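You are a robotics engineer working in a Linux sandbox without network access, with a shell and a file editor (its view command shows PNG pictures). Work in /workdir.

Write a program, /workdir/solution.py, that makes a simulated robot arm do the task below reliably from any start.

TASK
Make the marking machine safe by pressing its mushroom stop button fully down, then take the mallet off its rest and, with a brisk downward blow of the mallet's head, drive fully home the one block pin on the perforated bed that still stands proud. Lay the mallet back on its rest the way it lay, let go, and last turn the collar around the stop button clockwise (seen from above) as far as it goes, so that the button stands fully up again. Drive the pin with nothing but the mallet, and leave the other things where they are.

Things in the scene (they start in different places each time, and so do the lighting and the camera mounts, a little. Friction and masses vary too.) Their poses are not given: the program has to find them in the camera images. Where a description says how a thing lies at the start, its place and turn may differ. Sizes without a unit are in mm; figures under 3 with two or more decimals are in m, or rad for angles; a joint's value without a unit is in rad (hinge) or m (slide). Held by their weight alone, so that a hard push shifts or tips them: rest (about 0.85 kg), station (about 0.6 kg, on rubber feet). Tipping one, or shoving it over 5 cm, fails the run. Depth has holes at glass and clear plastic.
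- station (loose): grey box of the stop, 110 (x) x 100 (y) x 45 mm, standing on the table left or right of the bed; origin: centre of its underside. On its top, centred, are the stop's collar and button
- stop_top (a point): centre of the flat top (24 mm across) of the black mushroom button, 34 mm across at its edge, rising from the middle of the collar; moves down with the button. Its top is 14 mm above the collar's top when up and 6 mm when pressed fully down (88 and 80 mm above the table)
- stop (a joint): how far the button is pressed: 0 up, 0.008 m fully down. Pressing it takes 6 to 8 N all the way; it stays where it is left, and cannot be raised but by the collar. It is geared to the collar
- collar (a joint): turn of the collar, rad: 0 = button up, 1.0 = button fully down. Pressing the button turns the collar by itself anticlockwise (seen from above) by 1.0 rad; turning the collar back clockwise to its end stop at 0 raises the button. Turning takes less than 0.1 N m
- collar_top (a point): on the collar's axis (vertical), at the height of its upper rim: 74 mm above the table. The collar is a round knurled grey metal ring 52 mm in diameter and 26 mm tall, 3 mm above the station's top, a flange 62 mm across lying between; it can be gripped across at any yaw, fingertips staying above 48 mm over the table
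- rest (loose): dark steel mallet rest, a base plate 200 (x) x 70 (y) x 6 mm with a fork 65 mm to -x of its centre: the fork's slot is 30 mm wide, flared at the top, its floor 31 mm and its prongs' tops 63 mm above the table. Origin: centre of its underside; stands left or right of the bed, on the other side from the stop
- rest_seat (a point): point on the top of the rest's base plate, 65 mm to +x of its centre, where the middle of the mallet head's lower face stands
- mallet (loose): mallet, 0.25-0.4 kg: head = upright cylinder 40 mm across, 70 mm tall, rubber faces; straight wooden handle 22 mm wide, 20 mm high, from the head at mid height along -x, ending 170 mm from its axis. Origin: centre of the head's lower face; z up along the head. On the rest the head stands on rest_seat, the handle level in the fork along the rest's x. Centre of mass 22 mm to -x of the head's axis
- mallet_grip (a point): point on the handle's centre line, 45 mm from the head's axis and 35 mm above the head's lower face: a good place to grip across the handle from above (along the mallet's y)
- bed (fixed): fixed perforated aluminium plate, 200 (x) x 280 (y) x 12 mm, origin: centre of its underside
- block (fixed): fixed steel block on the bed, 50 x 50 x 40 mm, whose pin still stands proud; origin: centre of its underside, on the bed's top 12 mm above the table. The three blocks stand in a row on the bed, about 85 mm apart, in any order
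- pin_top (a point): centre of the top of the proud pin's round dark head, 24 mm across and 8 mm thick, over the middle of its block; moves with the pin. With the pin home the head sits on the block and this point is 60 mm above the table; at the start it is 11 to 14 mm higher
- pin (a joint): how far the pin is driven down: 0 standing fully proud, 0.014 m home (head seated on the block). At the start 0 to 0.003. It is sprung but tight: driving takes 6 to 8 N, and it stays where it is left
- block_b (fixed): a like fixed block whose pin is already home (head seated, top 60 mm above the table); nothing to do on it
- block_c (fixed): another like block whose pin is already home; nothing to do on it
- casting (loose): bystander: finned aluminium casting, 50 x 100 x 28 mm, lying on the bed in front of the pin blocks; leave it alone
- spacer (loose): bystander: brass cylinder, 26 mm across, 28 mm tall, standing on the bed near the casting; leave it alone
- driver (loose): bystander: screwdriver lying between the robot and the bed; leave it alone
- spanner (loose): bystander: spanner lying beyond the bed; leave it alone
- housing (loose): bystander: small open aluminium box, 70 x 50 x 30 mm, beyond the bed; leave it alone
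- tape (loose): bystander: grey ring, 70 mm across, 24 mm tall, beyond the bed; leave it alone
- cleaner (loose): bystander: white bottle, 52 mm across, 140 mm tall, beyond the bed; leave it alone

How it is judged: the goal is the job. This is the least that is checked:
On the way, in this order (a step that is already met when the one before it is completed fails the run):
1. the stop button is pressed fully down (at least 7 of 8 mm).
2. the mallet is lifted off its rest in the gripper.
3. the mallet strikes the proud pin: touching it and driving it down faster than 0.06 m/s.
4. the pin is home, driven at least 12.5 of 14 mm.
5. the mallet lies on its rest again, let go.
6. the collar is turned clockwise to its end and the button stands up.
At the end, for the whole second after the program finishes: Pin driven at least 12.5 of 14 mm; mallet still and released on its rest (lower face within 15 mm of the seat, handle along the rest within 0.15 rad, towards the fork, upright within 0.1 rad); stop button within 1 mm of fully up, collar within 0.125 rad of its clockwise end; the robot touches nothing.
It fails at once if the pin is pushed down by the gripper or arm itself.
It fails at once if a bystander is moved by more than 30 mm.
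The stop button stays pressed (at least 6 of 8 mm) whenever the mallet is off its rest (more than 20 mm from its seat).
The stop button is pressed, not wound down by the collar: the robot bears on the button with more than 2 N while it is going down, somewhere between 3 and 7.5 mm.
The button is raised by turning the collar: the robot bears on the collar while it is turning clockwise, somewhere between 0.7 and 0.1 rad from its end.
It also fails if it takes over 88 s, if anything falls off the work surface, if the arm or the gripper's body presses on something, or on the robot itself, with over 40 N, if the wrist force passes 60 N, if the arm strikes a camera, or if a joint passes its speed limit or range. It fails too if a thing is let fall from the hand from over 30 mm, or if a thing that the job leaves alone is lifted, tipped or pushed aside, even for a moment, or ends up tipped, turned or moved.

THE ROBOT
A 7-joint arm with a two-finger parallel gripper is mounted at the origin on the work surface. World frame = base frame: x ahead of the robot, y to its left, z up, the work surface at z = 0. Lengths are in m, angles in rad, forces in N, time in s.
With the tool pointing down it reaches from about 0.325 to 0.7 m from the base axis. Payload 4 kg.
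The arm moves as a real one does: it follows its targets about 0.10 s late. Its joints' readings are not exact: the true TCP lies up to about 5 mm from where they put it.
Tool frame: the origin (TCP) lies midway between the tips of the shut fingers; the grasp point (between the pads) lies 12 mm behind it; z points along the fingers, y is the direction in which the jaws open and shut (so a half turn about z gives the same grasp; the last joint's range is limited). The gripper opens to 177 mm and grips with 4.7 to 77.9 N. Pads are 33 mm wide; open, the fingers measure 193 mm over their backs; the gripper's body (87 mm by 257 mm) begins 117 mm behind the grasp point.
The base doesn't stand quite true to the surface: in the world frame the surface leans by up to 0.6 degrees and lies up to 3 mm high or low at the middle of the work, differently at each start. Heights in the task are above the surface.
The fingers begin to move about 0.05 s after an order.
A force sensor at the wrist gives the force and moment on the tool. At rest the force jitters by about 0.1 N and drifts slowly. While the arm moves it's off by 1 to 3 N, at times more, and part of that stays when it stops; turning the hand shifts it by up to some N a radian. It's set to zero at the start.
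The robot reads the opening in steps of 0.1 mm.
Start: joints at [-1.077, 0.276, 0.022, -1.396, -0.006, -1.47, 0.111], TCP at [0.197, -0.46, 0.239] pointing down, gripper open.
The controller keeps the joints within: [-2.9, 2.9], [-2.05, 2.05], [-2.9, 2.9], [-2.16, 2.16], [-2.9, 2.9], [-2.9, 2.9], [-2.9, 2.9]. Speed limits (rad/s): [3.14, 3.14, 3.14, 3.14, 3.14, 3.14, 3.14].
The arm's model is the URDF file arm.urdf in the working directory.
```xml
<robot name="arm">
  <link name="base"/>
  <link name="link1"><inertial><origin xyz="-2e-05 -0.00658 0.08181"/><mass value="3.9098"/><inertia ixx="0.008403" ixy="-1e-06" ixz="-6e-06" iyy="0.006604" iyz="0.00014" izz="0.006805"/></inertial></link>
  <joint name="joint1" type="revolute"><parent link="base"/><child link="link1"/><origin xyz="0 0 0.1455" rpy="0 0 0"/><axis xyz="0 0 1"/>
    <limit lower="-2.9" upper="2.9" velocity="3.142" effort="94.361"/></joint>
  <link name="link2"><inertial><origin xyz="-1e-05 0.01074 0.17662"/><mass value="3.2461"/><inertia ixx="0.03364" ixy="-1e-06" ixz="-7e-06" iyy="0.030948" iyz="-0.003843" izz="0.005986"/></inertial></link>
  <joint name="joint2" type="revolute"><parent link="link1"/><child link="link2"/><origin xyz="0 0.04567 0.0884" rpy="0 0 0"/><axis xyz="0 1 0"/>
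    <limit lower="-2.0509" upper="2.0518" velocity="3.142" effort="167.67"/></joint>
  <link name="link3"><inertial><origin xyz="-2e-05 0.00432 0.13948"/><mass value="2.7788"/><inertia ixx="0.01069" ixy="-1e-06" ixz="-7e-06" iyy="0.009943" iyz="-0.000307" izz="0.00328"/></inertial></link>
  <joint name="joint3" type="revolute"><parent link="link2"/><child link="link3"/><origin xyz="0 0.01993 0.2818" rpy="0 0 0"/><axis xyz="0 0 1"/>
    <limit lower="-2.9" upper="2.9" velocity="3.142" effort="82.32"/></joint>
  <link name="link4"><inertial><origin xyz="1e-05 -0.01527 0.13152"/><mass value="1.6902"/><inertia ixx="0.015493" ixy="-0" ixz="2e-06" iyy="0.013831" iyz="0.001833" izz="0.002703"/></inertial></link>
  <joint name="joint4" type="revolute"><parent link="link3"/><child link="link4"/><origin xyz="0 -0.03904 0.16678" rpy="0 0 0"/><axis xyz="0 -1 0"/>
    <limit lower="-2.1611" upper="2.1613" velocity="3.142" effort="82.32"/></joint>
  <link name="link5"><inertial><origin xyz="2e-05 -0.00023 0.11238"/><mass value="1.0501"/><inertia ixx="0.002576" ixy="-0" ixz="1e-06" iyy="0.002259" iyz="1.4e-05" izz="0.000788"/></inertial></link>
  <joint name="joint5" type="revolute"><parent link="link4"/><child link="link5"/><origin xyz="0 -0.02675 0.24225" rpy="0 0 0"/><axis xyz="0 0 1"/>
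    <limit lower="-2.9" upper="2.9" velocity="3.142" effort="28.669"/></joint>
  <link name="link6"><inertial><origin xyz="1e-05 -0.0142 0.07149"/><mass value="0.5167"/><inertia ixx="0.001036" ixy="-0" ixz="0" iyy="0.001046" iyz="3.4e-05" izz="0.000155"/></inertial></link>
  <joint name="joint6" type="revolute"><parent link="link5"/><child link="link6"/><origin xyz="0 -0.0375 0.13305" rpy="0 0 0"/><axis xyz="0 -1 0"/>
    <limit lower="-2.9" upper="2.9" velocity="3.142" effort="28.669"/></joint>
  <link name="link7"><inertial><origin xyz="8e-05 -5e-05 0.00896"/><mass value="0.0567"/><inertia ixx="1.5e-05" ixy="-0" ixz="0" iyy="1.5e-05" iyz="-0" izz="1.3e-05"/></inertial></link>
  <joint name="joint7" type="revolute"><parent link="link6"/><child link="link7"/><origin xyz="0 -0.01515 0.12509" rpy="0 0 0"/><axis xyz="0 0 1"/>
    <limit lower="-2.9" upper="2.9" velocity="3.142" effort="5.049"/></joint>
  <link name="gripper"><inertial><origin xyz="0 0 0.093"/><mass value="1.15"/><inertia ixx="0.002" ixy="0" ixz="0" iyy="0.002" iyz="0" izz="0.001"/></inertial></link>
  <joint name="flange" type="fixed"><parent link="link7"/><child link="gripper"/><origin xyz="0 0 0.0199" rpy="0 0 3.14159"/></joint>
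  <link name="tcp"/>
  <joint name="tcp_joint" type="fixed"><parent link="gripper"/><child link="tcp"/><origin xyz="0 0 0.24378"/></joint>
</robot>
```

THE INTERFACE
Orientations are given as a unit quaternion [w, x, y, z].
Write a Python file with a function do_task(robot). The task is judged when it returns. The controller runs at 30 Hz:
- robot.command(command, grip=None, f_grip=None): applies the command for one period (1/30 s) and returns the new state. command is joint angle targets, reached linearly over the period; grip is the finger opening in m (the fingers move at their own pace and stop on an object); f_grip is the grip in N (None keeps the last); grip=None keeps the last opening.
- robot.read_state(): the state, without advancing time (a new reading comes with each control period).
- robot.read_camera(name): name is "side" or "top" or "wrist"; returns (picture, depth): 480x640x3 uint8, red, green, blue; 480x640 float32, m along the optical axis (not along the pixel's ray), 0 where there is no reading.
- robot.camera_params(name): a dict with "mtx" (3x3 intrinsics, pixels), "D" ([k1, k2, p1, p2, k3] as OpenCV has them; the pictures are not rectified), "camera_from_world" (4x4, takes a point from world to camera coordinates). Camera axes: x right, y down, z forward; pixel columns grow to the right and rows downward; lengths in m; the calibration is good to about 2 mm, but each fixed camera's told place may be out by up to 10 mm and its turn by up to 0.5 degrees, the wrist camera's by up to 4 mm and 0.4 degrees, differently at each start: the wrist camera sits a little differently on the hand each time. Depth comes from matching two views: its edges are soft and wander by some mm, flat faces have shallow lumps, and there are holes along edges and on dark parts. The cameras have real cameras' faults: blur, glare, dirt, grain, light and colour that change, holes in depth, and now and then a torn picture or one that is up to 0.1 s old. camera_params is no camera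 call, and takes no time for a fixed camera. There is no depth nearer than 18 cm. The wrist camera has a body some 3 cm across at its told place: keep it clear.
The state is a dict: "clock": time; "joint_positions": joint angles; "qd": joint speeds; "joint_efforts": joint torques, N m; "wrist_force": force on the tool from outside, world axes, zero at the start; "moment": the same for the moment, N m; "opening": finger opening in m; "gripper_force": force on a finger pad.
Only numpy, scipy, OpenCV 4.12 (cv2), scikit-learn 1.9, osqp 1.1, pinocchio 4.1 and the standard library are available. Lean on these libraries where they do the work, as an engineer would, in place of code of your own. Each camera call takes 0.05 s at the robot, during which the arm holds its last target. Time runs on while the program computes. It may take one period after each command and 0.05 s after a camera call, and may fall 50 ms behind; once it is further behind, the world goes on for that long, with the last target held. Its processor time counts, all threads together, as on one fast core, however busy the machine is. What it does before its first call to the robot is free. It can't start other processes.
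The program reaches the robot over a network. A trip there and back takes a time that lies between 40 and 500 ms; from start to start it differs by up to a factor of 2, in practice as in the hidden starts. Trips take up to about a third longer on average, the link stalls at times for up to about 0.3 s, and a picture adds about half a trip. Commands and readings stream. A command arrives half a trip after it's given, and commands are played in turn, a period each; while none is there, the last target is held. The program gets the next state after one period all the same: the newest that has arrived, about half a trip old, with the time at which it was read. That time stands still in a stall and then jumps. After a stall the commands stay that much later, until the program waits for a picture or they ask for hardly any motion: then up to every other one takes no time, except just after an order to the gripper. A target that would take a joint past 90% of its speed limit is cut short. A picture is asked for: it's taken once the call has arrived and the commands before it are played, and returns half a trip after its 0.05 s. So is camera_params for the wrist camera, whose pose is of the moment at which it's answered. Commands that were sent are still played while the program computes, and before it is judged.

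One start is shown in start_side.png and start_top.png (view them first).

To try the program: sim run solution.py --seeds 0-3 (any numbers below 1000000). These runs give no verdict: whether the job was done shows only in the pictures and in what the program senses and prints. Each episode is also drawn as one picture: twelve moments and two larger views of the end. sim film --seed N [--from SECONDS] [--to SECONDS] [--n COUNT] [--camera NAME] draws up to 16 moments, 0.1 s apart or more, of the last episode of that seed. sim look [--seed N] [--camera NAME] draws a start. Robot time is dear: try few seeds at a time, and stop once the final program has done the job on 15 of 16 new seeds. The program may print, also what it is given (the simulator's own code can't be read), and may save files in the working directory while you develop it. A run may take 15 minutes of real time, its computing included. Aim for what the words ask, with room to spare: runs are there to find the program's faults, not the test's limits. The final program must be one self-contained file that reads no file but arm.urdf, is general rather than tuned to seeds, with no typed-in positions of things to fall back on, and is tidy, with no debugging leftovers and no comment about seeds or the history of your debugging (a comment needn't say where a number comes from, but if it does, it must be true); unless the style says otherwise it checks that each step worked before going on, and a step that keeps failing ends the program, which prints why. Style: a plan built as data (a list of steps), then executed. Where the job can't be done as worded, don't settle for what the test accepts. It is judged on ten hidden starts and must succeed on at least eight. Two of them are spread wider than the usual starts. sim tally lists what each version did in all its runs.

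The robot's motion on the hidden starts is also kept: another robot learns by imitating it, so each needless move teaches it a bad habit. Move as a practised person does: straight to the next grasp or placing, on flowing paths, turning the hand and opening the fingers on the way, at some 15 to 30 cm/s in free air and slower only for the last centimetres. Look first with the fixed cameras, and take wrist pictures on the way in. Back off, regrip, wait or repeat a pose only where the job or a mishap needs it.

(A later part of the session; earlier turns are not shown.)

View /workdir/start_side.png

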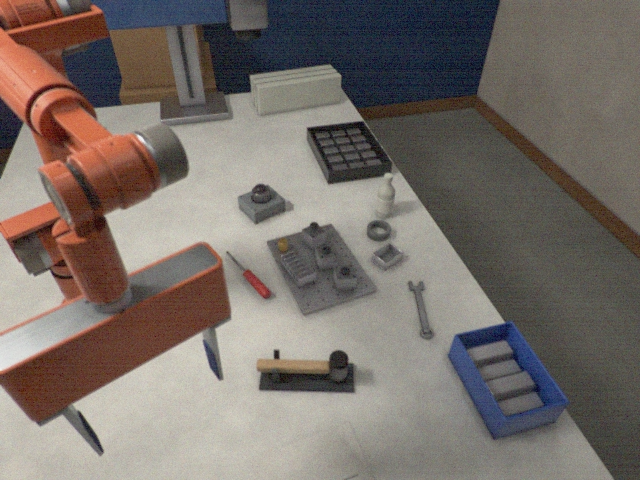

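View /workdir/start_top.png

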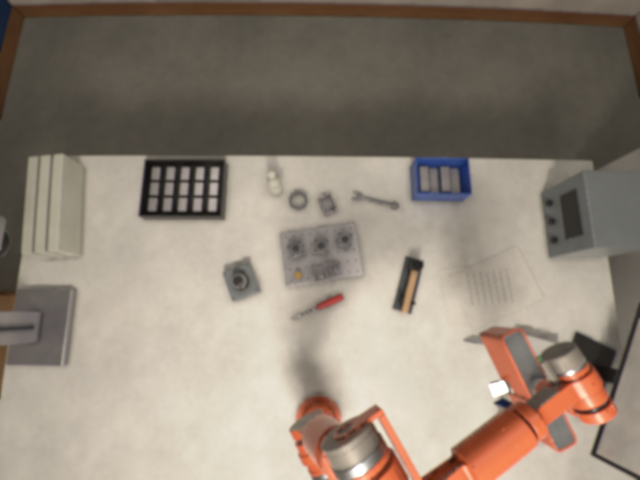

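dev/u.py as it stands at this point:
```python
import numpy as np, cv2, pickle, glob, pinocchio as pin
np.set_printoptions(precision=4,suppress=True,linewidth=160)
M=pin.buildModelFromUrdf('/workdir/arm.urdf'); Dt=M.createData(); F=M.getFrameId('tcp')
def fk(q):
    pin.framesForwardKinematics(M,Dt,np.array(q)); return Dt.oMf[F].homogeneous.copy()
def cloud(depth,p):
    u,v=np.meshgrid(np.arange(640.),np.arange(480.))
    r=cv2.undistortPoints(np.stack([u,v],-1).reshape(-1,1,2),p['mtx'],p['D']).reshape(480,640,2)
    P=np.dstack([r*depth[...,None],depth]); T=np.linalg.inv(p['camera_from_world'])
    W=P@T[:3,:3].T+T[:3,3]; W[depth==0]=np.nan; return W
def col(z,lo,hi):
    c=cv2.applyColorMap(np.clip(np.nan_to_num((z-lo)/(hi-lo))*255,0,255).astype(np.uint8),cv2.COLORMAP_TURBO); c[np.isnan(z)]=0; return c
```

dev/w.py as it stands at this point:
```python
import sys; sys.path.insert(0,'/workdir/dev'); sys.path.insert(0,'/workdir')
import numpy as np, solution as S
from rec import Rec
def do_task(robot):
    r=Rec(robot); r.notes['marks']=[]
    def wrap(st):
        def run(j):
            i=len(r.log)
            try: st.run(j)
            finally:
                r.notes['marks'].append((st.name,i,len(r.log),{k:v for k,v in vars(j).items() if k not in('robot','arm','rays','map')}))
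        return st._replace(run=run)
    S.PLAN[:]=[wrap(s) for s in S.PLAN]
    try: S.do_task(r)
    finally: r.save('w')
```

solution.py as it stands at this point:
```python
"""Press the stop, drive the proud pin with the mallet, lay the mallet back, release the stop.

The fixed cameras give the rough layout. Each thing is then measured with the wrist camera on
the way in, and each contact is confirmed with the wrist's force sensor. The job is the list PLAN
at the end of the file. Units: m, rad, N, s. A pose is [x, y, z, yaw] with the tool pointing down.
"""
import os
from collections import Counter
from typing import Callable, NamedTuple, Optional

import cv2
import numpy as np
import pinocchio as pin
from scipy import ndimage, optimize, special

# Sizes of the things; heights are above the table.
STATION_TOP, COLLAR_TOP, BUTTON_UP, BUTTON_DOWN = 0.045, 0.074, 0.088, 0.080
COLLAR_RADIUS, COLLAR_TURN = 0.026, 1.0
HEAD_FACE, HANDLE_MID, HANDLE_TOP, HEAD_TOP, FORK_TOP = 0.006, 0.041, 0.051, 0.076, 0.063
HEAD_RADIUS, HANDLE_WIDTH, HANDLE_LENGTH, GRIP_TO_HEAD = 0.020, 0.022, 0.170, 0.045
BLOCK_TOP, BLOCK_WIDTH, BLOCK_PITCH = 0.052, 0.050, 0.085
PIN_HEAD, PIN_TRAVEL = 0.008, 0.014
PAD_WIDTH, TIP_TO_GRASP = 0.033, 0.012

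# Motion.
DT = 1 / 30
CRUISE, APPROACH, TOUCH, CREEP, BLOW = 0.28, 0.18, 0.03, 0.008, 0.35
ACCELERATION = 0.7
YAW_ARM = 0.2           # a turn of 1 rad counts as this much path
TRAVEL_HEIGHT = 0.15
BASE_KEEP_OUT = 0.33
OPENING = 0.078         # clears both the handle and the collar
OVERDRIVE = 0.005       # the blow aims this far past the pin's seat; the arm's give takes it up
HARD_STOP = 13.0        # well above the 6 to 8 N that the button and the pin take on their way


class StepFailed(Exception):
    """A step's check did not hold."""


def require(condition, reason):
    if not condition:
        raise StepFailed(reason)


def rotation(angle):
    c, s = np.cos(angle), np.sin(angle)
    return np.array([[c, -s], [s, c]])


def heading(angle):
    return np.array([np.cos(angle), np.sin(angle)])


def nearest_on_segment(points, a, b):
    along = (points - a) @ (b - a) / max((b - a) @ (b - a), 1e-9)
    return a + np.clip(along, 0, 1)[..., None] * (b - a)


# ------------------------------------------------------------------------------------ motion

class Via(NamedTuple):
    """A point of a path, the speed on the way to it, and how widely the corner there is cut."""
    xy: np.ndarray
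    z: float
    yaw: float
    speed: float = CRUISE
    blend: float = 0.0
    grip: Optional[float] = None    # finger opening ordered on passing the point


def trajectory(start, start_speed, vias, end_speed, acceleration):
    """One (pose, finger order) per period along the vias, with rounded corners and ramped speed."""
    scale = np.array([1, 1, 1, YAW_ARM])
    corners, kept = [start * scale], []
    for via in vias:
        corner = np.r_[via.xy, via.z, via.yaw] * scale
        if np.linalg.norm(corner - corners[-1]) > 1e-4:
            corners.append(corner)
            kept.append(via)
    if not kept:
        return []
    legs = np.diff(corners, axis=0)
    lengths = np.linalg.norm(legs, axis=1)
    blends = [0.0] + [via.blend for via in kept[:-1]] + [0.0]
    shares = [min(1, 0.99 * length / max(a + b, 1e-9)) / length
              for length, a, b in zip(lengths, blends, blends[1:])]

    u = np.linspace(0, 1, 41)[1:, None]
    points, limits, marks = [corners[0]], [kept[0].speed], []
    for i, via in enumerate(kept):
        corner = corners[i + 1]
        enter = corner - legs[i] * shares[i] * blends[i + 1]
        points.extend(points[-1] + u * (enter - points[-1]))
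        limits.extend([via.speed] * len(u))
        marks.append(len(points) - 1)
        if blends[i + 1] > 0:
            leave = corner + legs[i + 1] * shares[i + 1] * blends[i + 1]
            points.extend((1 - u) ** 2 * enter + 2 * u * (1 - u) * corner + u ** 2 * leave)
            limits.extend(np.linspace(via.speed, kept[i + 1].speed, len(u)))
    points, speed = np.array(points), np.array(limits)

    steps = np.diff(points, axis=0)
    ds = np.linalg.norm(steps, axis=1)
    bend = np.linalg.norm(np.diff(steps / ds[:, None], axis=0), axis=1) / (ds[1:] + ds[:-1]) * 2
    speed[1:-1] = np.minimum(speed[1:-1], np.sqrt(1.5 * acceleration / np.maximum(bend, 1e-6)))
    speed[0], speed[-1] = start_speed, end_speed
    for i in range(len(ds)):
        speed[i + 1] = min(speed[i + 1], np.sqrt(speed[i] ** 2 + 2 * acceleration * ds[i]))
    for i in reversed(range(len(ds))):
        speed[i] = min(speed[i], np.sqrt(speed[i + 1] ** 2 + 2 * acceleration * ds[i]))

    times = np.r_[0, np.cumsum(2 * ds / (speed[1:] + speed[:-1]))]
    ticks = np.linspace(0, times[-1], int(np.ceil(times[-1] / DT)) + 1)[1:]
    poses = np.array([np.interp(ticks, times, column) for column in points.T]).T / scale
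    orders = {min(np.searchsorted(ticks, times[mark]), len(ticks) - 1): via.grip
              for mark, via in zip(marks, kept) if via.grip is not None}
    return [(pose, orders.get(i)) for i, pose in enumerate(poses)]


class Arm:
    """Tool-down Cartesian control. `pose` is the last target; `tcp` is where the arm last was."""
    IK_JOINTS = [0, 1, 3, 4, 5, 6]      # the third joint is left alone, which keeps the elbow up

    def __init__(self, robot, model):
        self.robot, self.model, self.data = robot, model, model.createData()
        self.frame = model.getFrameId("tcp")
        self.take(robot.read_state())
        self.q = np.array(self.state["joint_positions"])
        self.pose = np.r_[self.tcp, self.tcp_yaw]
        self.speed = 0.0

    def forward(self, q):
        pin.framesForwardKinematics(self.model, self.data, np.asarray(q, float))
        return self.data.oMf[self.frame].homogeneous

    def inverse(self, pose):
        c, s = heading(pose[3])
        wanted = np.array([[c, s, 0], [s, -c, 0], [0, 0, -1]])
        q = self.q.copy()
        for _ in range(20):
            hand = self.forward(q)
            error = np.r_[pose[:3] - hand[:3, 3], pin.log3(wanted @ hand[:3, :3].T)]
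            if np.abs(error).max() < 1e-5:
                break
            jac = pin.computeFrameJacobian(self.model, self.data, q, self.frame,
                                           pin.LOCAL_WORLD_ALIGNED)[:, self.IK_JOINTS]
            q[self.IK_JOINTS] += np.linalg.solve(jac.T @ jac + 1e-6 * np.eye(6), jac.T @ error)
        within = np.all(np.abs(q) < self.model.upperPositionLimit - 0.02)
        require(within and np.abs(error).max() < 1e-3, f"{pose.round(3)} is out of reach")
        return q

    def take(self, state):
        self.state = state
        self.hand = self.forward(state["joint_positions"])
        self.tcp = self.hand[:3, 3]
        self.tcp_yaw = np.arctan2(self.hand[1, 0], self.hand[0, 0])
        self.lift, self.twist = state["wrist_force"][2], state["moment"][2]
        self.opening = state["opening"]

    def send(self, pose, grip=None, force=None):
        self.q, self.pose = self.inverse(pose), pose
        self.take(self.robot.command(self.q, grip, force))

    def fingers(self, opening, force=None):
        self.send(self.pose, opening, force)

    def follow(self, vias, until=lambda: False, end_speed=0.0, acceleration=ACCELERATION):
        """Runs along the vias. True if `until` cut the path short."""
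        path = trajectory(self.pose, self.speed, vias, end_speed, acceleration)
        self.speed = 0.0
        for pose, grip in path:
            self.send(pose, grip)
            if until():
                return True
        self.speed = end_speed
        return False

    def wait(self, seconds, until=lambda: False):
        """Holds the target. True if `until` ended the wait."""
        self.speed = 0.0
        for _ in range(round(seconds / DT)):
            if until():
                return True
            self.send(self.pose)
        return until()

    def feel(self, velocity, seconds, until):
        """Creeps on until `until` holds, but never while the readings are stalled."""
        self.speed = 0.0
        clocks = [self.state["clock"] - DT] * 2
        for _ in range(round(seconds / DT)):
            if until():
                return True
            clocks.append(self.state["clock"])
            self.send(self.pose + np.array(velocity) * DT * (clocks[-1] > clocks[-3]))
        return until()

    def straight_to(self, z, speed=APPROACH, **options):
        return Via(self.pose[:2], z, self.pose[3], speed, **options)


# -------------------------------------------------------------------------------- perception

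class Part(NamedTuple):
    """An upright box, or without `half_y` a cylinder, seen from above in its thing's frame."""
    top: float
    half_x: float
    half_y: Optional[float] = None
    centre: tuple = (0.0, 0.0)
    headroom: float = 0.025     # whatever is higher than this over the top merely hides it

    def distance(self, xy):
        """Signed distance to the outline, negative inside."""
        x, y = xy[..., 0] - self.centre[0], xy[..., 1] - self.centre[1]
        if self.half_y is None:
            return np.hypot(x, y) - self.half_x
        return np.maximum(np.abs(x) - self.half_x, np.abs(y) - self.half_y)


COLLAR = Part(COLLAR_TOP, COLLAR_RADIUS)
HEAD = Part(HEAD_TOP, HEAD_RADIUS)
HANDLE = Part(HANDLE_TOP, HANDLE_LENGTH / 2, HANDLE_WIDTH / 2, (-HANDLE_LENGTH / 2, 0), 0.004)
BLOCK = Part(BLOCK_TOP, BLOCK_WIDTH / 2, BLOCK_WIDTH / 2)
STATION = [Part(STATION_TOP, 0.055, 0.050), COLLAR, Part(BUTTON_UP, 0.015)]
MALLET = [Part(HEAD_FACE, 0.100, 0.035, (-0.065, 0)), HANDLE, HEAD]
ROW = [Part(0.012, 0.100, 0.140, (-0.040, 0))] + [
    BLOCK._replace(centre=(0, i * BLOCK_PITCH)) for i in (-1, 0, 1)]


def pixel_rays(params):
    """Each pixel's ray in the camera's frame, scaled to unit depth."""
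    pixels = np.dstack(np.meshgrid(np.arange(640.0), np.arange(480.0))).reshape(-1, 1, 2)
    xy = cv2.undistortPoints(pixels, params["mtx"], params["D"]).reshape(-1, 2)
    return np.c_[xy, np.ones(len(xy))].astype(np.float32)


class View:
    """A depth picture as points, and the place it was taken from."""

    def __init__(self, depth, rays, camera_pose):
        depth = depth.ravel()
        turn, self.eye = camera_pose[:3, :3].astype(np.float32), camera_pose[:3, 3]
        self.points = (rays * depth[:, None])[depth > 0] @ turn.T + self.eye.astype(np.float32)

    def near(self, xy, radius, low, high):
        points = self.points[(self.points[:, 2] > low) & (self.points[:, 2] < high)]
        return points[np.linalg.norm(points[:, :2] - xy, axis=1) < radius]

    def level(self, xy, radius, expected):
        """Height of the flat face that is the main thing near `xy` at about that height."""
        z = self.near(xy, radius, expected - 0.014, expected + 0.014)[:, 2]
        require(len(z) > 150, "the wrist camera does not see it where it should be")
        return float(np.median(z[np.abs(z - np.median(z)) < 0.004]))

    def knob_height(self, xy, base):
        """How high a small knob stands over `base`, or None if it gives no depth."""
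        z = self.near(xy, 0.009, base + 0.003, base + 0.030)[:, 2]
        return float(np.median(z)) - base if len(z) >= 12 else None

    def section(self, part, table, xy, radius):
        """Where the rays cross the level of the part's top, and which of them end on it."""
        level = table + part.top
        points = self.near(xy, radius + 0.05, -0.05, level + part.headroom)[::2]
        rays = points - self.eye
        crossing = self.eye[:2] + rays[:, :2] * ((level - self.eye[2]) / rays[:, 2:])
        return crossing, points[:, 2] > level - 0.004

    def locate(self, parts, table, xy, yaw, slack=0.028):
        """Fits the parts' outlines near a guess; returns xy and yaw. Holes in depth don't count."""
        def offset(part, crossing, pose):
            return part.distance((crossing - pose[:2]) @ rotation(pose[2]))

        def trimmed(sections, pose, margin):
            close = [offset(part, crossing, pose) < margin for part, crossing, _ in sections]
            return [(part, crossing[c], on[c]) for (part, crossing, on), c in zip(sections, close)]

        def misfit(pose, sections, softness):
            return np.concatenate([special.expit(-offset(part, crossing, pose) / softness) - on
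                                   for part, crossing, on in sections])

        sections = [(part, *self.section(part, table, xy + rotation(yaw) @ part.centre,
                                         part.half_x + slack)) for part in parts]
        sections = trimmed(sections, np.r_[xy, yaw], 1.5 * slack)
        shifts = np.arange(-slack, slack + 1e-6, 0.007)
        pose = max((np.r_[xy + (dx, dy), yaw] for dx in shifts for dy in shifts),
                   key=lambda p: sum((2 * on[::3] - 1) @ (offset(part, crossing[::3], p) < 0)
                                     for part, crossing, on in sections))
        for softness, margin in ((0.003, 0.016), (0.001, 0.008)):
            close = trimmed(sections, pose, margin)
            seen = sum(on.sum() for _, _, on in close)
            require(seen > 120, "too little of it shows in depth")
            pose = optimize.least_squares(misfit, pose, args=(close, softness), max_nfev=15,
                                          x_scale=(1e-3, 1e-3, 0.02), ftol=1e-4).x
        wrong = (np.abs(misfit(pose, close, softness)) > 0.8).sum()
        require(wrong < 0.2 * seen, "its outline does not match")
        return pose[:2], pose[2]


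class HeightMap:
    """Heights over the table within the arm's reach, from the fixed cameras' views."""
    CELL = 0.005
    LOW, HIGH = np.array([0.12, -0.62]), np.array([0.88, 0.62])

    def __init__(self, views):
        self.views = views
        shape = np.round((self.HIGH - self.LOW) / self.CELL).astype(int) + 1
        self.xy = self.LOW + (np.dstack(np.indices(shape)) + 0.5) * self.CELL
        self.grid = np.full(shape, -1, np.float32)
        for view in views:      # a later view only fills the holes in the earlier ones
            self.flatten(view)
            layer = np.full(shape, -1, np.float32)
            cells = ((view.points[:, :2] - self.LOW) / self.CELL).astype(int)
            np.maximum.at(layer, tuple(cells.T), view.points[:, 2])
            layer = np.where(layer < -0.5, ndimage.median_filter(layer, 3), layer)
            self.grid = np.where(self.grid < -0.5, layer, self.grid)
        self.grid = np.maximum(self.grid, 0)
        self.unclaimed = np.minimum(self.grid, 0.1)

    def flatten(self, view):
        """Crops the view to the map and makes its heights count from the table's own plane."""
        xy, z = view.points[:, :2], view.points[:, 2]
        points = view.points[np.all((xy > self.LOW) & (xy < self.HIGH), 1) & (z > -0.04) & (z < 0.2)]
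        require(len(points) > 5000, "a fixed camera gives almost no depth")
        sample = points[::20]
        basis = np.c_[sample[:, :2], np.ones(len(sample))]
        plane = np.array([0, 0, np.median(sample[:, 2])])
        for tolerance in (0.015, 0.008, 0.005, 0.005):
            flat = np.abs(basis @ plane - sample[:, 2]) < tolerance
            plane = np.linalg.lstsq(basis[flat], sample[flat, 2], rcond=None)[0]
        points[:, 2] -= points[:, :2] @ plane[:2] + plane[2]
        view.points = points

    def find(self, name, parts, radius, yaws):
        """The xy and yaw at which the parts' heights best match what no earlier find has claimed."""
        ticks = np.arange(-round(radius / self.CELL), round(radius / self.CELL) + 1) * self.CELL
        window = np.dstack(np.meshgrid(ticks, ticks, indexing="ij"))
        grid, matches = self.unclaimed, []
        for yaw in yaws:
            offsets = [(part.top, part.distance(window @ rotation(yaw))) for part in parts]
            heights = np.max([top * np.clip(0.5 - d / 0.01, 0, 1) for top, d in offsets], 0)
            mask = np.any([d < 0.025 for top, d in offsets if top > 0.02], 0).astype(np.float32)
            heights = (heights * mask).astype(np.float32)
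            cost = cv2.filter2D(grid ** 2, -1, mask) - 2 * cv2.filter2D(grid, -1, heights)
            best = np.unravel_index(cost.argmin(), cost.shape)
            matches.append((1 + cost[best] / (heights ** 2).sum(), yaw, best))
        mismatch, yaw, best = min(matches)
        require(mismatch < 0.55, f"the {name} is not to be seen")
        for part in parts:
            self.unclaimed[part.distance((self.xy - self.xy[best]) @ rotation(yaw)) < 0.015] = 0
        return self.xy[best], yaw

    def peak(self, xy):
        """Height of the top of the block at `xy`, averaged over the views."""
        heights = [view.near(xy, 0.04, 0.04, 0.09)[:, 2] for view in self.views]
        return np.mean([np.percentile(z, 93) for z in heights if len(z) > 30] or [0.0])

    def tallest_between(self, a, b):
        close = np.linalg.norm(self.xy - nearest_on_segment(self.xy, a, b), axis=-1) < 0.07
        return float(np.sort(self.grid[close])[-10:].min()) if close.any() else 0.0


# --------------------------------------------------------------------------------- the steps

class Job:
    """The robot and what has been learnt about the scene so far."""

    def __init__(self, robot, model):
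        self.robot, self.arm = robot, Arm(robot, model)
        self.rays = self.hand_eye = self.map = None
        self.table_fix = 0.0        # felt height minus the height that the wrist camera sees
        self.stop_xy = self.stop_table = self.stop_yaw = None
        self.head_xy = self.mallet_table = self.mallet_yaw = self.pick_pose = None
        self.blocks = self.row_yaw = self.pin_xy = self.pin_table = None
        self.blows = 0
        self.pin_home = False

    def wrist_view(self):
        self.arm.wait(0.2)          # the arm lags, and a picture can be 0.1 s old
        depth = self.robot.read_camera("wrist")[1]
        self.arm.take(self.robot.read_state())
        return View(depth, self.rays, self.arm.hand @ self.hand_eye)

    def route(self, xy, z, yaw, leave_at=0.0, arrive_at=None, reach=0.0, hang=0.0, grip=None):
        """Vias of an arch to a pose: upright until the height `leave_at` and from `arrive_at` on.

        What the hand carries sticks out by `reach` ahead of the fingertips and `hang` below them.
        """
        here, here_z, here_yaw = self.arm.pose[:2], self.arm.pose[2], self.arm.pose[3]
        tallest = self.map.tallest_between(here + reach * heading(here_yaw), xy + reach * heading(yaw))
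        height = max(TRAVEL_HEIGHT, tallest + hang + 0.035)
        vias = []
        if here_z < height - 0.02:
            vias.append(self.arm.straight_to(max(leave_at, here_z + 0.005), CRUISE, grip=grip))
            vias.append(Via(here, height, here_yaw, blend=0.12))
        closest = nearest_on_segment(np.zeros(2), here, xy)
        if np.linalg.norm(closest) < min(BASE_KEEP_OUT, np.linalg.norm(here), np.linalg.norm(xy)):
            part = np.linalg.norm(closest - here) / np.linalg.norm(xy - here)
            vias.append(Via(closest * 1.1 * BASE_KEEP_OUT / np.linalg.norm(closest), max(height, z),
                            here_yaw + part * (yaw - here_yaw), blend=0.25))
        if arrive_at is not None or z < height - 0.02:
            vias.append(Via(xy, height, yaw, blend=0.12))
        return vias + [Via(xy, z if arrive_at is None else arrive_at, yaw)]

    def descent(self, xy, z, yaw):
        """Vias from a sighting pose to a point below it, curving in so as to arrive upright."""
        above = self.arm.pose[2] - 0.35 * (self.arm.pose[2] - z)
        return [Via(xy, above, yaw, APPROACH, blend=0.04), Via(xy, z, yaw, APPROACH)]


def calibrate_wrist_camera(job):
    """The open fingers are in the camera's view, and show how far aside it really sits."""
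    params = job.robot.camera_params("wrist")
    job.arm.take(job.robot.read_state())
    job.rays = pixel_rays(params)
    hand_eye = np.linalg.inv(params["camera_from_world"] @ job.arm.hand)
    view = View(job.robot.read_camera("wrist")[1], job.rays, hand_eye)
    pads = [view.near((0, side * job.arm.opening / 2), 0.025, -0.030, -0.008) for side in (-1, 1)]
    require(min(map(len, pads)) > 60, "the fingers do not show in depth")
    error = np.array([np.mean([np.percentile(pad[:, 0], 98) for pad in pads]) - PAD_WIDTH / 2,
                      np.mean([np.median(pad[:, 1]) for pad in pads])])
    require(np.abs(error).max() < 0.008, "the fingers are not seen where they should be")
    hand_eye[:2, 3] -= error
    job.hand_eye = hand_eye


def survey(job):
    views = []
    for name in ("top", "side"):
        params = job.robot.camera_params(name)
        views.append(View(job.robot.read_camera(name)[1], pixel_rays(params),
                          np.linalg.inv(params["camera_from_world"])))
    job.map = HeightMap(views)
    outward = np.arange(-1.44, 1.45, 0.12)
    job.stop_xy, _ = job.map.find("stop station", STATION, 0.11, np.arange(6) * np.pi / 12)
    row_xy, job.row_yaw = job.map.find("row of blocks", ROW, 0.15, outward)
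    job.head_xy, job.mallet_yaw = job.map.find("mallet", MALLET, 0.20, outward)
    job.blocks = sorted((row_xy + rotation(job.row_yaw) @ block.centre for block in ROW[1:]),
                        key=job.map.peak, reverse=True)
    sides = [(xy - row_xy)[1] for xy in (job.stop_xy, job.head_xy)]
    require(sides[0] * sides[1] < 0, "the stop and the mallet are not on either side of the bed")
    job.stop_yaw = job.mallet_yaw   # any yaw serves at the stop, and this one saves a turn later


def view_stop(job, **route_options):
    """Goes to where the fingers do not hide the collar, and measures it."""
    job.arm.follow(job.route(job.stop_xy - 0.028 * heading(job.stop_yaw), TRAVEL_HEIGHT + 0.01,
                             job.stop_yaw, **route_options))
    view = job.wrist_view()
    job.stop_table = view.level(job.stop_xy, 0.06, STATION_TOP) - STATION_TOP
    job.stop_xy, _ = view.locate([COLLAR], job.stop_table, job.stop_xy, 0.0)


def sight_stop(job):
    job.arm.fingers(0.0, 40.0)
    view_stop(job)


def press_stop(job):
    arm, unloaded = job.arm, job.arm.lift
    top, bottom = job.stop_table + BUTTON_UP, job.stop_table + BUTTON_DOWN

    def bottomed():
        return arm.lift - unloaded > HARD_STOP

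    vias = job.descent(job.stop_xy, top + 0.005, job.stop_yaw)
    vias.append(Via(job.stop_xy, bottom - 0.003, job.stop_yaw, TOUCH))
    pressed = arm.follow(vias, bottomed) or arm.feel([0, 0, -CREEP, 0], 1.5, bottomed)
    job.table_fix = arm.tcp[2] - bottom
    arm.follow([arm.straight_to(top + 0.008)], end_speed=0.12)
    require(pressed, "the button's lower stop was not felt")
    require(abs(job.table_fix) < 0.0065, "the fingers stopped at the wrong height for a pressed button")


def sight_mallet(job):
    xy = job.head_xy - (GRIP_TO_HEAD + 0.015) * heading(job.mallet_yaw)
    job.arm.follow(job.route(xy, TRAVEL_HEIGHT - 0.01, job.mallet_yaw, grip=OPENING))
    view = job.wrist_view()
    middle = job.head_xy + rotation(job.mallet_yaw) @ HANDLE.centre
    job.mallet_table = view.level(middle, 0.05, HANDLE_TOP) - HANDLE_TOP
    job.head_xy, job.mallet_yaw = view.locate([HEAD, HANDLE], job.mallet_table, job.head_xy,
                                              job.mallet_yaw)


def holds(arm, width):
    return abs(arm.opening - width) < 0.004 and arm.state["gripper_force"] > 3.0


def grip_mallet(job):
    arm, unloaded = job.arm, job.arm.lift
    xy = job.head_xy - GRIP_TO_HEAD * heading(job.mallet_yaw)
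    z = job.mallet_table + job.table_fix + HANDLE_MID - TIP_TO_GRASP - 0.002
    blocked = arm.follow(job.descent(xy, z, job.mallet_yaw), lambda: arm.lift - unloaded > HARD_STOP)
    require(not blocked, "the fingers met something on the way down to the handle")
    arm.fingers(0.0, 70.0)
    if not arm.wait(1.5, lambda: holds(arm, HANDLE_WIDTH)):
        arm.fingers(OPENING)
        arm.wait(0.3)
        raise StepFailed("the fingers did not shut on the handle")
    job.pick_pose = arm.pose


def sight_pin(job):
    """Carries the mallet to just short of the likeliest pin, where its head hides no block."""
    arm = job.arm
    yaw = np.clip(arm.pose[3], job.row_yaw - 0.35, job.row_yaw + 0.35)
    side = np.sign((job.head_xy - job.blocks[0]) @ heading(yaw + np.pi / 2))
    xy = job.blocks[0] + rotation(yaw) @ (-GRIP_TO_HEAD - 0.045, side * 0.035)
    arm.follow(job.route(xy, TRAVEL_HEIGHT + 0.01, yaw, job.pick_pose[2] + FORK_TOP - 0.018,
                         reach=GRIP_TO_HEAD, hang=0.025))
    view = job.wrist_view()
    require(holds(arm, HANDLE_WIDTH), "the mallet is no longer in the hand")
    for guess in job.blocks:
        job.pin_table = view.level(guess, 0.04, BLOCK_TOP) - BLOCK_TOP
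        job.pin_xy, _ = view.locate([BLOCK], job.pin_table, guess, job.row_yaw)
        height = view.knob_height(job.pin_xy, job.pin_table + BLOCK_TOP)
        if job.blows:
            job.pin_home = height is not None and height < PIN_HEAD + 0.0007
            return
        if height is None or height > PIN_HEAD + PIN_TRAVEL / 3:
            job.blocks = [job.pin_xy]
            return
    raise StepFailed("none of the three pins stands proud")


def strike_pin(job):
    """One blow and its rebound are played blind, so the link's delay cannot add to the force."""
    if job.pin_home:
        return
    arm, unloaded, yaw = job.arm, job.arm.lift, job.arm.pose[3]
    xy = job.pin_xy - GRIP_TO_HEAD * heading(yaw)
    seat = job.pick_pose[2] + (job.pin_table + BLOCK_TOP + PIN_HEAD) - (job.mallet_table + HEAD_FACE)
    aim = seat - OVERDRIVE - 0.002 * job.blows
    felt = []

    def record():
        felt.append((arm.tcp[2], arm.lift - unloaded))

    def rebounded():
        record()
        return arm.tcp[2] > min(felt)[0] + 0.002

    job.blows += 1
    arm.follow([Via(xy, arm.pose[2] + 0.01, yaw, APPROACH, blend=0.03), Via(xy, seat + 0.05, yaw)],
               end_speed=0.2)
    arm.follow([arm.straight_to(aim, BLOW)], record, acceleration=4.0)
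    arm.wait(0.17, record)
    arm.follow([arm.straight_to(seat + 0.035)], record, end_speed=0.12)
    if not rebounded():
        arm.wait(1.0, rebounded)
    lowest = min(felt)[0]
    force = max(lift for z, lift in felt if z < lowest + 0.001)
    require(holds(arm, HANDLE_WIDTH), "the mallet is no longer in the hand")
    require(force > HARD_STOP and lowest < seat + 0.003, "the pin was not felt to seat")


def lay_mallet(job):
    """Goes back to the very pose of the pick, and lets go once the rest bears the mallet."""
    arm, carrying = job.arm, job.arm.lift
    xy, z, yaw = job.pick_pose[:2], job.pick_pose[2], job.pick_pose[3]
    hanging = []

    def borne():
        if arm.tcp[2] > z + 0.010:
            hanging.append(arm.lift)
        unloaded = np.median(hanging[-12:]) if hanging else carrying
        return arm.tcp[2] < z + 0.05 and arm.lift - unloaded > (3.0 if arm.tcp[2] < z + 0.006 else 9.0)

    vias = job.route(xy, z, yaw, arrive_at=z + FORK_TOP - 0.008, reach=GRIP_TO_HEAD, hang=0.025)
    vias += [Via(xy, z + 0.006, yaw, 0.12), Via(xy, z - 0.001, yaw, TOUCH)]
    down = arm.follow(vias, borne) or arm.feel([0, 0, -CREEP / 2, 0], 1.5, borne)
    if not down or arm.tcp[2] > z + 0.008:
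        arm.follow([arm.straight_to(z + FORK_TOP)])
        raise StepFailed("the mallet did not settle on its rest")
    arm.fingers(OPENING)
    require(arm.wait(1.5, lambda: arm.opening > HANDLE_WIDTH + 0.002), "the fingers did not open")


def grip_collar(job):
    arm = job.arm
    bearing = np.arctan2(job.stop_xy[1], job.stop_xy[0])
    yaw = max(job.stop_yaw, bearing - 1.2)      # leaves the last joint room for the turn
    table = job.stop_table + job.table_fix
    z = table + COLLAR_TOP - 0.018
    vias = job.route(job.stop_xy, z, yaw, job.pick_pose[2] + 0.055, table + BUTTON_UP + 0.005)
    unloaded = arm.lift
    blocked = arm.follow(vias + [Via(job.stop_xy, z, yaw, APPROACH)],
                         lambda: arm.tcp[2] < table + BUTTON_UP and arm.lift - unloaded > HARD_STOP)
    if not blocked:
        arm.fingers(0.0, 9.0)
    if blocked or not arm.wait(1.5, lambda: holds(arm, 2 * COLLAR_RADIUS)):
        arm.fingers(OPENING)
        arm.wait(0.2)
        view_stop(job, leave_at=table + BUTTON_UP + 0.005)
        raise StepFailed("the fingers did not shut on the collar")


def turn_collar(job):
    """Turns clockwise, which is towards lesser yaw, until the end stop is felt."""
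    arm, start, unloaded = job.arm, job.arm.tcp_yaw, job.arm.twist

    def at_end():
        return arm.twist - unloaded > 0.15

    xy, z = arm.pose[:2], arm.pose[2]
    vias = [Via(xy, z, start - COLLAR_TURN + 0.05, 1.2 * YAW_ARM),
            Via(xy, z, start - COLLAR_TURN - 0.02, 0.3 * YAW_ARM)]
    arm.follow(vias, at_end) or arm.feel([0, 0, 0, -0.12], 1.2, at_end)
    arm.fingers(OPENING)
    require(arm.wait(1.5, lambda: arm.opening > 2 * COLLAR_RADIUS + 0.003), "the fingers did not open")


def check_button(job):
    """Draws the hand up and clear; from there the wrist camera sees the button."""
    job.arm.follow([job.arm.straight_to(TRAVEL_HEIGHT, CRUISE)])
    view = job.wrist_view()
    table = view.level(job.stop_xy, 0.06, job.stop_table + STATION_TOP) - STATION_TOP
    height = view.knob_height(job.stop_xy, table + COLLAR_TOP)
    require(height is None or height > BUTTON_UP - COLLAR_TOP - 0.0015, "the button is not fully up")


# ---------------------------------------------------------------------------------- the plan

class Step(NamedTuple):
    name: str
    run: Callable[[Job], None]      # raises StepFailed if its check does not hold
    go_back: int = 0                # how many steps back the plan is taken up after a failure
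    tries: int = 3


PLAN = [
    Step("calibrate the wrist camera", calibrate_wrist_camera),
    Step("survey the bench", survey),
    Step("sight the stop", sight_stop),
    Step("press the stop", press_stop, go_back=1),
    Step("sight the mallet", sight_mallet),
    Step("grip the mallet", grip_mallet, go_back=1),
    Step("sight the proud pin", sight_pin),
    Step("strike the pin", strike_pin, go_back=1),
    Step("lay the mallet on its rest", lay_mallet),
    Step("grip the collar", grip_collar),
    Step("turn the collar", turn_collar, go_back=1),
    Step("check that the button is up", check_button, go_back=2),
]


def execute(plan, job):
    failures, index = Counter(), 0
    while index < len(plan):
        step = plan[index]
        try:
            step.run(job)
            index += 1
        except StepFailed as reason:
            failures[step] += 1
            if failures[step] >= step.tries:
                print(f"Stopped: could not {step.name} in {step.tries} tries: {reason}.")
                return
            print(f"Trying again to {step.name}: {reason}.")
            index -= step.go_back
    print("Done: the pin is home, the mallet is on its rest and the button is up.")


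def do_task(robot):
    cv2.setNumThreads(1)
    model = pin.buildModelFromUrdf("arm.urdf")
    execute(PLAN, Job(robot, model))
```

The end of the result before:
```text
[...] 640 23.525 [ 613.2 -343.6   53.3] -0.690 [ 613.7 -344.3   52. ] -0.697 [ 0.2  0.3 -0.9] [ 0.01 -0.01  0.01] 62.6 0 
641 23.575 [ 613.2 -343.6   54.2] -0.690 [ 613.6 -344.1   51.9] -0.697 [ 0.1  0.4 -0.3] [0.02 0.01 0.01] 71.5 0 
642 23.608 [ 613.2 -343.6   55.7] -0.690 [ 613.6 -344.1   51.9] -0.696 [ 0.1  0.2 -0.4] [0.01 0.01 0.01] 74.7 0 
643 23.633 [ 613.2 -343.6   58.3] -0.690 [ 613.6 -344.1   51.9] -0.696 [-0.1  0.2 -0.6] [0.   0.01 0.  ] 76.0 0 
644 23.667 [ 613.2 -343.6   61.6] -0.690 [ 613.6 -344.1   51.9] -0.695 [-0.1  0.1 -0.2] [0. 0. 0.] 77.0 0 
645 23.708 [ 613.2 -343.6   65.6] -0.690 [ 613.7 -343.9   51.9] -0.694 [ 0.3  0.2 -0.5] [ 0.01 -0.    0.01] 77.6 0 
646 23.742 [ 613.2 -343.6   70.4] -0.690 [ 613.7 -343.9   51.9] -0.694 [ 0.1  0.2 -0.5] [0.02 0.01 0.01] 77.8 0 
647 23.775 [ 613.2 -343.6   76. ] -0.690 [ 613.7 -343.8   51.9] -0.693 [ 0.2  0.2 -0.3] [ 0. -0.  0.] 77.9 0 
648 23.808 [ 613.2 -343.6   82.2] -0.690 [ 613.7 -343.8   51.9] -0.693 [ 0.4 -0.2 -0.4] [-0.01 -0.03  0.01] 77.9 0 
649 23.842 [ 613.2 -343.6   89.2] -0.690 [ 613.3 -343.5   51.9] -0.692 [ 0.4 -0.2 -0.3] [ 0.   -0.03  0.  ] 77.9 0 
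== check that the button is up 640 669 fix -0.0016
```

```bash
cd /workdir; python3 - <<'E'
s=open('solution.py').read()
def rep(a,b):
    global s
    assert s.count(a)==1,a
    s=s.replace(a,b)
rep('''        """Holds the target. True if `until` ended the wait."""
        self.speed = 0.0
        for _ in range(round(seconds / DT)):
            if until():
                return True
''','''        """Holds the target. True if `until` ended the wait."""
        for _ in range(round(seconds / DT)):
            if until():
                return True
            self.speed = 0.0
''')
rep('''    def straight_to(self''','''    def grasp(self, width, force):
        """Shuts the fingers. True if they hold something that wide; if not, they open again."""
        self.fingers(0.0, force)
        if self.wait(1.5, lambda: self.holds(width)):
            self.pose = np.r_[self.pose[:2], self.tcp[2], self.pose[3]]     # bear down on it no more
            return True
        self.fingers(OPENING)
        self.wait(0.3)
        return False

    def holds(self, width):
        return abs(self.opening - width) < 0.004 and self.state["gripper_force"] > 3.0

    def release(self):
        """Opens the fingers and starts to rise."""
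        width = self.opening
        self.fingers(OPENING)
        self.wait(0.13)
        self.follow([self.straight_to(self.pose[2] + 0.025)], end_speed=APPROACH)
        require(self.wait(1.5, lambda: self.opening > width + 0.002), "the fingers did not open")

    def straight_to(self''')
rep('''def holds(arm, width):
    return abs(arm.opening - width) < 0.004 and arm.state["gripper_force"] > 3.0


''','')
rep('''    arm.fingers(0.0, 70.0)
    if not arm.wait(1.5, lambda: holds(arm, HANDLE_WIDTH)):
        arm.fingers(OPENING)
        arm.wait(0.3)
        raise StepFailed("the fingers did not shut on the handle")
''','''    require(arm.grasp(HANDLE_WIDTH, 70.0), "the fingers did not shut on the handle")
''')
rep('''    def rebounded():
        record()
        return arm.tcp[2] > min(felt)[0] + 0.002
''','''    def seated():
        """The head stood still at the seat's height, against more force than the pin takes."""
        record()
        hard = sorted({z for z, force in felt if force > HARD_STOP and z < seat + 0.004})
        return np.any(np.diff(hard) < 0.0003)
''')
rep('''    if not rebounded():
        arm.wait(1.0, rebounded)
    lowest = min(felt)[0]
    force = max(lift for z, lift in felt if z < lowest + 0.001)
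    require(holds(arm, HANDLE_WIDTH), "the mallet is no longer in the hand")
    require(force > HARD_STOP and lowest < seat + 0.003, "the pin was not felt to seat")
''','''    require(arm.wait(0.8, seated), "the pin was not felt to seat")
''')
rep("arm.follow([arm.straight_to(seat + 0.035)], record, end_speed=0.12)","arm.follow([arm.straight_to(seat + 0.025)], record, end_speed=APPROACH)")
rep("arm.wait(0.17, record)","arm.wait(0.13, record)")
s=s.replace("holds(arm, HANDLE_WIDTH)","arm.holds(HANDLE_WIDTH)")
rep('''Via(xy, z - 0.001, yaw, TOUCH)]
    down = arm.follow(vias, borne) or arm.feel([0, 0, -CREEP / 2, 0], 1.5, borne)''','''Via(xy, z - 0.001, yaw, TOUCH)]
    down = arm.follow(vias, borne) or arm.wait(0.3, borne) or arm.feel([0, 0, -CREEP, 0], 0.8, borne)''')
rep('''    arm.fingers(OPENING)
    require(arm.wait(1.5, lambda: arm.opening > HANDLE_WIDTH + 0.002), "the fingers did not open")
''','''    arm.release()
''')
rep('''    blocked = arm.follow(vias + [Via(job.stop_xy, z, yaw, APPROACH)],''','''    blocked = arm.follow(vias + [Via(job.stop_xy, z, yaw, 0.10)],''')
rep('''    if not blocked:
        arm.fingers(0.0, 9.0)
    if blocked or not arm.wait(1.5, lambda: holds(arm, 2 * COLLAR_RADIUS)):
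        arm.fingers(OPENING)
        arm.wait(0.2)
''','''    if blocked or not arm.grasp(2 * COLLAR_RADIUS, 8.0):
''')
rep('''    vias = [Via(xy, z, start - COLLAR_TURN + 0.05, 1.2 * YAW_ARM),
            Via(xy, z, start - COLLAR_TURN - 0.02, 0.3 * YAW_ARM)]
    arm.follow(vias, at_end) or arm.feel([0, 0, 0, -0.12], 1.2, at_end)
    arm.fingers(OPENING)
    require(arm.wait(1.5, lambda: arm.opening > 2 * COLLAR_RADIUS + 0.003), "the fingers did not open")
''','''    turn = [Via(xy, z, start - job.collar_angle - 0.02, 1.2 * YAW_ARM)]
    job.end_felt = (arm.follow(turn, at_end, acceleration=0.5) or arm.wait(0.4, at_end)
                    or arm.feel([0, 0, 0, -0.15], 1.5, at_end))
    job.collar_angle = 0.0
    arm.release()
''')
rep('''    require(height is None or height > BUTTON_UP - COLLAR_TOP - 0.0015, "the button is not fully up")
''','''    if height is None:
        require(job.end_felt, "the collar's end stop was not felt, and the button gives no depth")
        return
    sunk = BUTTON_UP - COLLAR_TOP - height
    job.collar_angle = np.clip(sunk / (BUTTON_UP - BUTTON_DOWN), 0, 1) * COLLAR_TURN
    require(sunk < (0.0012 if job.end_felt else 0.0006), "the button is not fully up")
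''')
rep('''        self.pin_home = False
''','''        self.pin_home = self.end_felt = False
        self.collar_angle = COLLAR_TURN
''')
rep("np.linalg.norm(here), np.linalg.norm(xy)):","np.linalg.norm(here), np.linalg.norm(xy)) - 0.005:")
rep("job.route(job.stop_xy, z, yaw, job.pick_pose[2] + 0.055, table + BUTTON_UP + 0.005)","job.route(job.stop_xy, z, yaw, job.pick_pose[2] + 0.055, table + BUTTON_UP + 0.005)")
open('solution.py','w').write(s)
E
cat > dev/stat.py <<'E'
E
rm dev/stat.py
cat > dev/rep.py <<'E'
import sys; sys.path.insert(0,'/workdir')
from u import *
import solution as S
def ana(f):
    d=pickle.load(open(f,'rb')); L=d['log']
    T=np.array([fk(l[3]['joint_positions']) for l in L]); P=T[:,:3,3]*1000; yaw=np.arctan2(T[:,1,0],T[:,0,0])
    Fo=np.array([l[3]['wrist_force'] for l in L]); Mo=np.array([l[3]['moment'] for l in L]); t=np.array([l[3]['clock'] for l in L])
    m={}
    for n,a,b,j in d['notes']['marks']: m.setdefault(n,(a,b,j))
    o=f'{f[-10:-4]} n{len(d["notes"]["marks"])} '
    a,b,j=m['press the stop']; r=np.arange(a,b+12); c=r[(Fo[r,2]-Fo[a,2]>4)&(P[r,2]<100)]
    o+=f'PRESS fix{j["table_fix"]*1e3:5.1f} trav{P[c[0],2]-P[r,2].min():4.1f} F{Fo[r,2].max():3.0f} '
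    a,b,j=m['grip the mallet']; pk=j['pick_pose']*1000; o+=f'GRIP lat{np.abs(Fo[b-3:b+8,:2]).max():4.1f} '
    a,b,j=m['strike the pin']; r=np.arange(a,b+14); seat=pk[2]+(j['pin_table']+.06-j['mallet_table']-.006)*1e3; lo=P[r,2].min()
    k=r[np.argmax(P[r,2]<lo+9)]; k0=k-1
    while t[k0]==t[k]: k0-=1
    xy=(j['pin_xy']-.045*S.heading(yaw[k]))*1e3
    o+=f'BLOW err{lo-seat:5.1f} v{(P[k0,2]-P[k,2])/(t[k]-t[k0]):4.0f} F{np.linalg.norm(Fo[r],axis=1).max():3.0f} off{np.linalg.norm(P[k,:2]-xy):4.1f} '
    a,b,j=m['lay the mallet on its rest']; r=np.arange(a+20,b); k=r[np.argmax(P[r,2]<pk[2]+25)]; e=(P[k,:2]-pk[:2])@S.rotation(yaw[k])
    c=r[(Fo[r,2]-np.median(Fo[a+20:k,2])>3)&(P[r,2]<pk[2]+30)]; r2=np.arange(k-4,c[0])
    o+=f'LAY e{e.round(1)} lat{np.abs(Fo[r2,:2]).max():4.1f} dz{P[c[0],2]-pk[2]:4.1f} F{Fo[r,2].max():3.0f} '
    a,b,j=m['turn the collar']; r=np.arange(a,b); k=r[np.argmax(Mo[r,2]-Mo[a,2]>.13)]
    o+=f'COL e{(P[a,:2]-j["stop_xy"]*1e3).round(1)} end{yaw[a]-yaw[k]:.3f}/{yaw[a]-yaw[r].min():.3f} M{np.median(Mo[a+10:a+25,2]):.2f}/{Mo[r,2].max():.2f} F{np.linalg.norm(Fo[r],axis=1).max():3.0f} '
    # before/after by the wrist camera
    pw,st=d['par']['wrist']; rays=S.pixel_rays(pw); W=[p for p in d['pics'] if p[0]=='wrist']; j=d['notes']['marks'][-1][3]
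    res=[]
    for p in(W[1],W[-1]):
        v=S.View(p[2][1],rays,fk(p[3]['joint_positions'])@j['hand_eye']); tb=v.level(j['stop_xy'],.06,.045)-.045
        best=None
        for y0 in (res[0][1],) if res else np.arange(0,3.1,.4):
            try: xy,yw=v.locate([S.Part(.045,.055,.05,headroom=.05)],tb,j['stop_xy'],y0,.007)
            except S.StepFailed: continue
            cr,on=v.section(S.Part(.045,.055,.05,headroom=.05),tb,xy,.04); w=((S.Part(.045,.055,.05).distance((cr-xy)@S.rotation(yw))<0)!=on).sum()
            if best is None or w<best[2]: best=(xy,yw,w)
        res.append(best)
    h=v.knob_height(j['stop_xy'],tb+.074)
    try: o+=f'STN d{np.linalg.norm(res[1][0]-res[0][0])*1e3:.1f} r{res[1][1]-res[0][1]:.3f} btn{h*1e3:.1f}'
    except Exception as e: o+=str(e)
    print(o)
for f in sorted(glob.glob('../data/w*.pkl'))[-int(sys.argv[1]):]:
    try: ana(f)
    except Exception as e: print(f,repr(e))
E
sim run dev/w.py --seeds 3-6 | grep -v drawn; cd dev; python3 rep.py 6
```

```text
seed 3: ran (24.61 s, 0.32 s of it while the program computed)
  peaks (forces smoothed over 0.04 s; joint_speed as a share of its limit): {'wrist_N': 21.17, 'joint_speed': 0.38}
  printed:
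    Done: the pin is home, the mallet is on its rest and the button is up.
    /workdir/data/w1799222202247826828.pkl
seed 4: ran (22.67 s, 0.3 s of it while the program computed)
  peaks (forces smoothed over 0.04 s; joint_speed as a share of its limit): {'wrist_N': 47.76, 'joint_speed': 0.38}
  printed:
    Done: the pin is home, the mallet is on its rest and the button is up.
    /workdir/data/w1799222201873517770.pkl
seed 5: ran (24.87 s, 0.31 s of it while the program computed)
  peaks (forces smoothed over 0.04 s; joint_speed as a share of its limit): {'wrist_N': 26.47, 'joint_speed': 0.38}
  printed:
    Done: the pin is home, the mallet is on its rest and the button is up.
    /workdir/data/w1799222203102757284.pkl
seed 6: ran (24.82 s, 0.33 s of it while the program computed)
  peaks (forces smoothed over 0.04 s; joint_speed as a share of its limit): {'wrist_N': 28.38, 'joint_speed': 0.38}
  printed:
    Done: the pin is home, the mallet is on its rest and the button is up.
    /workdir/data/w1799222203852502499.pkl
4 run
368428 n12 PRESS fix -1.6 trav 8.2 F 20 GRIP lat 1.0 BLOW err  0.6 v 232 F 27 off 1.4 LAY e[-0.   3.5] lat 1.8 dz 0.1 F 10 COL e[-1.4 -1.4] end1.006/1.055 M0.04/0.27 F 12 STN d3.4 r-0.049 btn14.1
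257036 n12 PRESS fix -0.6 trav 6.2 F 23 GRIP lat 4.0 BLOW err -0.2 v 194 F 21 off 1.3 LAY e[-0.8  2.6] lat 1.3 dz 0.2 F  8 COL e[-0.2 -0.5] end1.005/1.065 M0.03/0.32 F  8 STN d0.8 r-0.027 btn14.0
517770 n12 PRESS fix  2.1 trav 8.4 F 48 GRIP lat 5.0 BLOW err  1.1 v 264 F 24 off 1.8 LAY e[-0.1  1.2] lat 1.9 dz-0.0 F  3 COL e[-0.4 -0.5] end1.004/1.021 M0.03/0.17 F  3 STN d1.8 r-0.025 btn14.1
826828 n12 PRESS fix -1.1 trav 7.9 F 20 GRIP lat 0.6 BLOW err -0.1 v 185 F 22 off 2.5 LAY e[0.1 1.1] lat 1.5 dz-0.0 F  7 COL e[ 0.3 -0.4] end1.027/1.072 M0.03/0.16 F  3 STN d1.0 r-0.049 btn14.1
757284 n12 PRESS fix  1.3 trav 8.3 F 26 GRIP lat 0.4 BLOW err -0.2 v 208 F 21 off 2.6 LAY e[0.8 2.7] lat 1.4 dz 0.1 F  5 COL e[-0.4  0.4] end1.012/1.076 M0.04/0.18 F  4 STN d1.2 r-0.085 btn14.1
502499 n12 PRESS fix -6.0 trav 8.0 F 19 GRIP lat 0.7 BLOW err  0.5 v 237 F 31 off 2.1 LAY e[ 0.3 -0.6] lat 1.1 dz-0.0 F  4 COL e[-0.4 -0.5] end1.016/1.023 M0.02/0.14 F  3 STN d0.7 r-0.021 btn13.6
```

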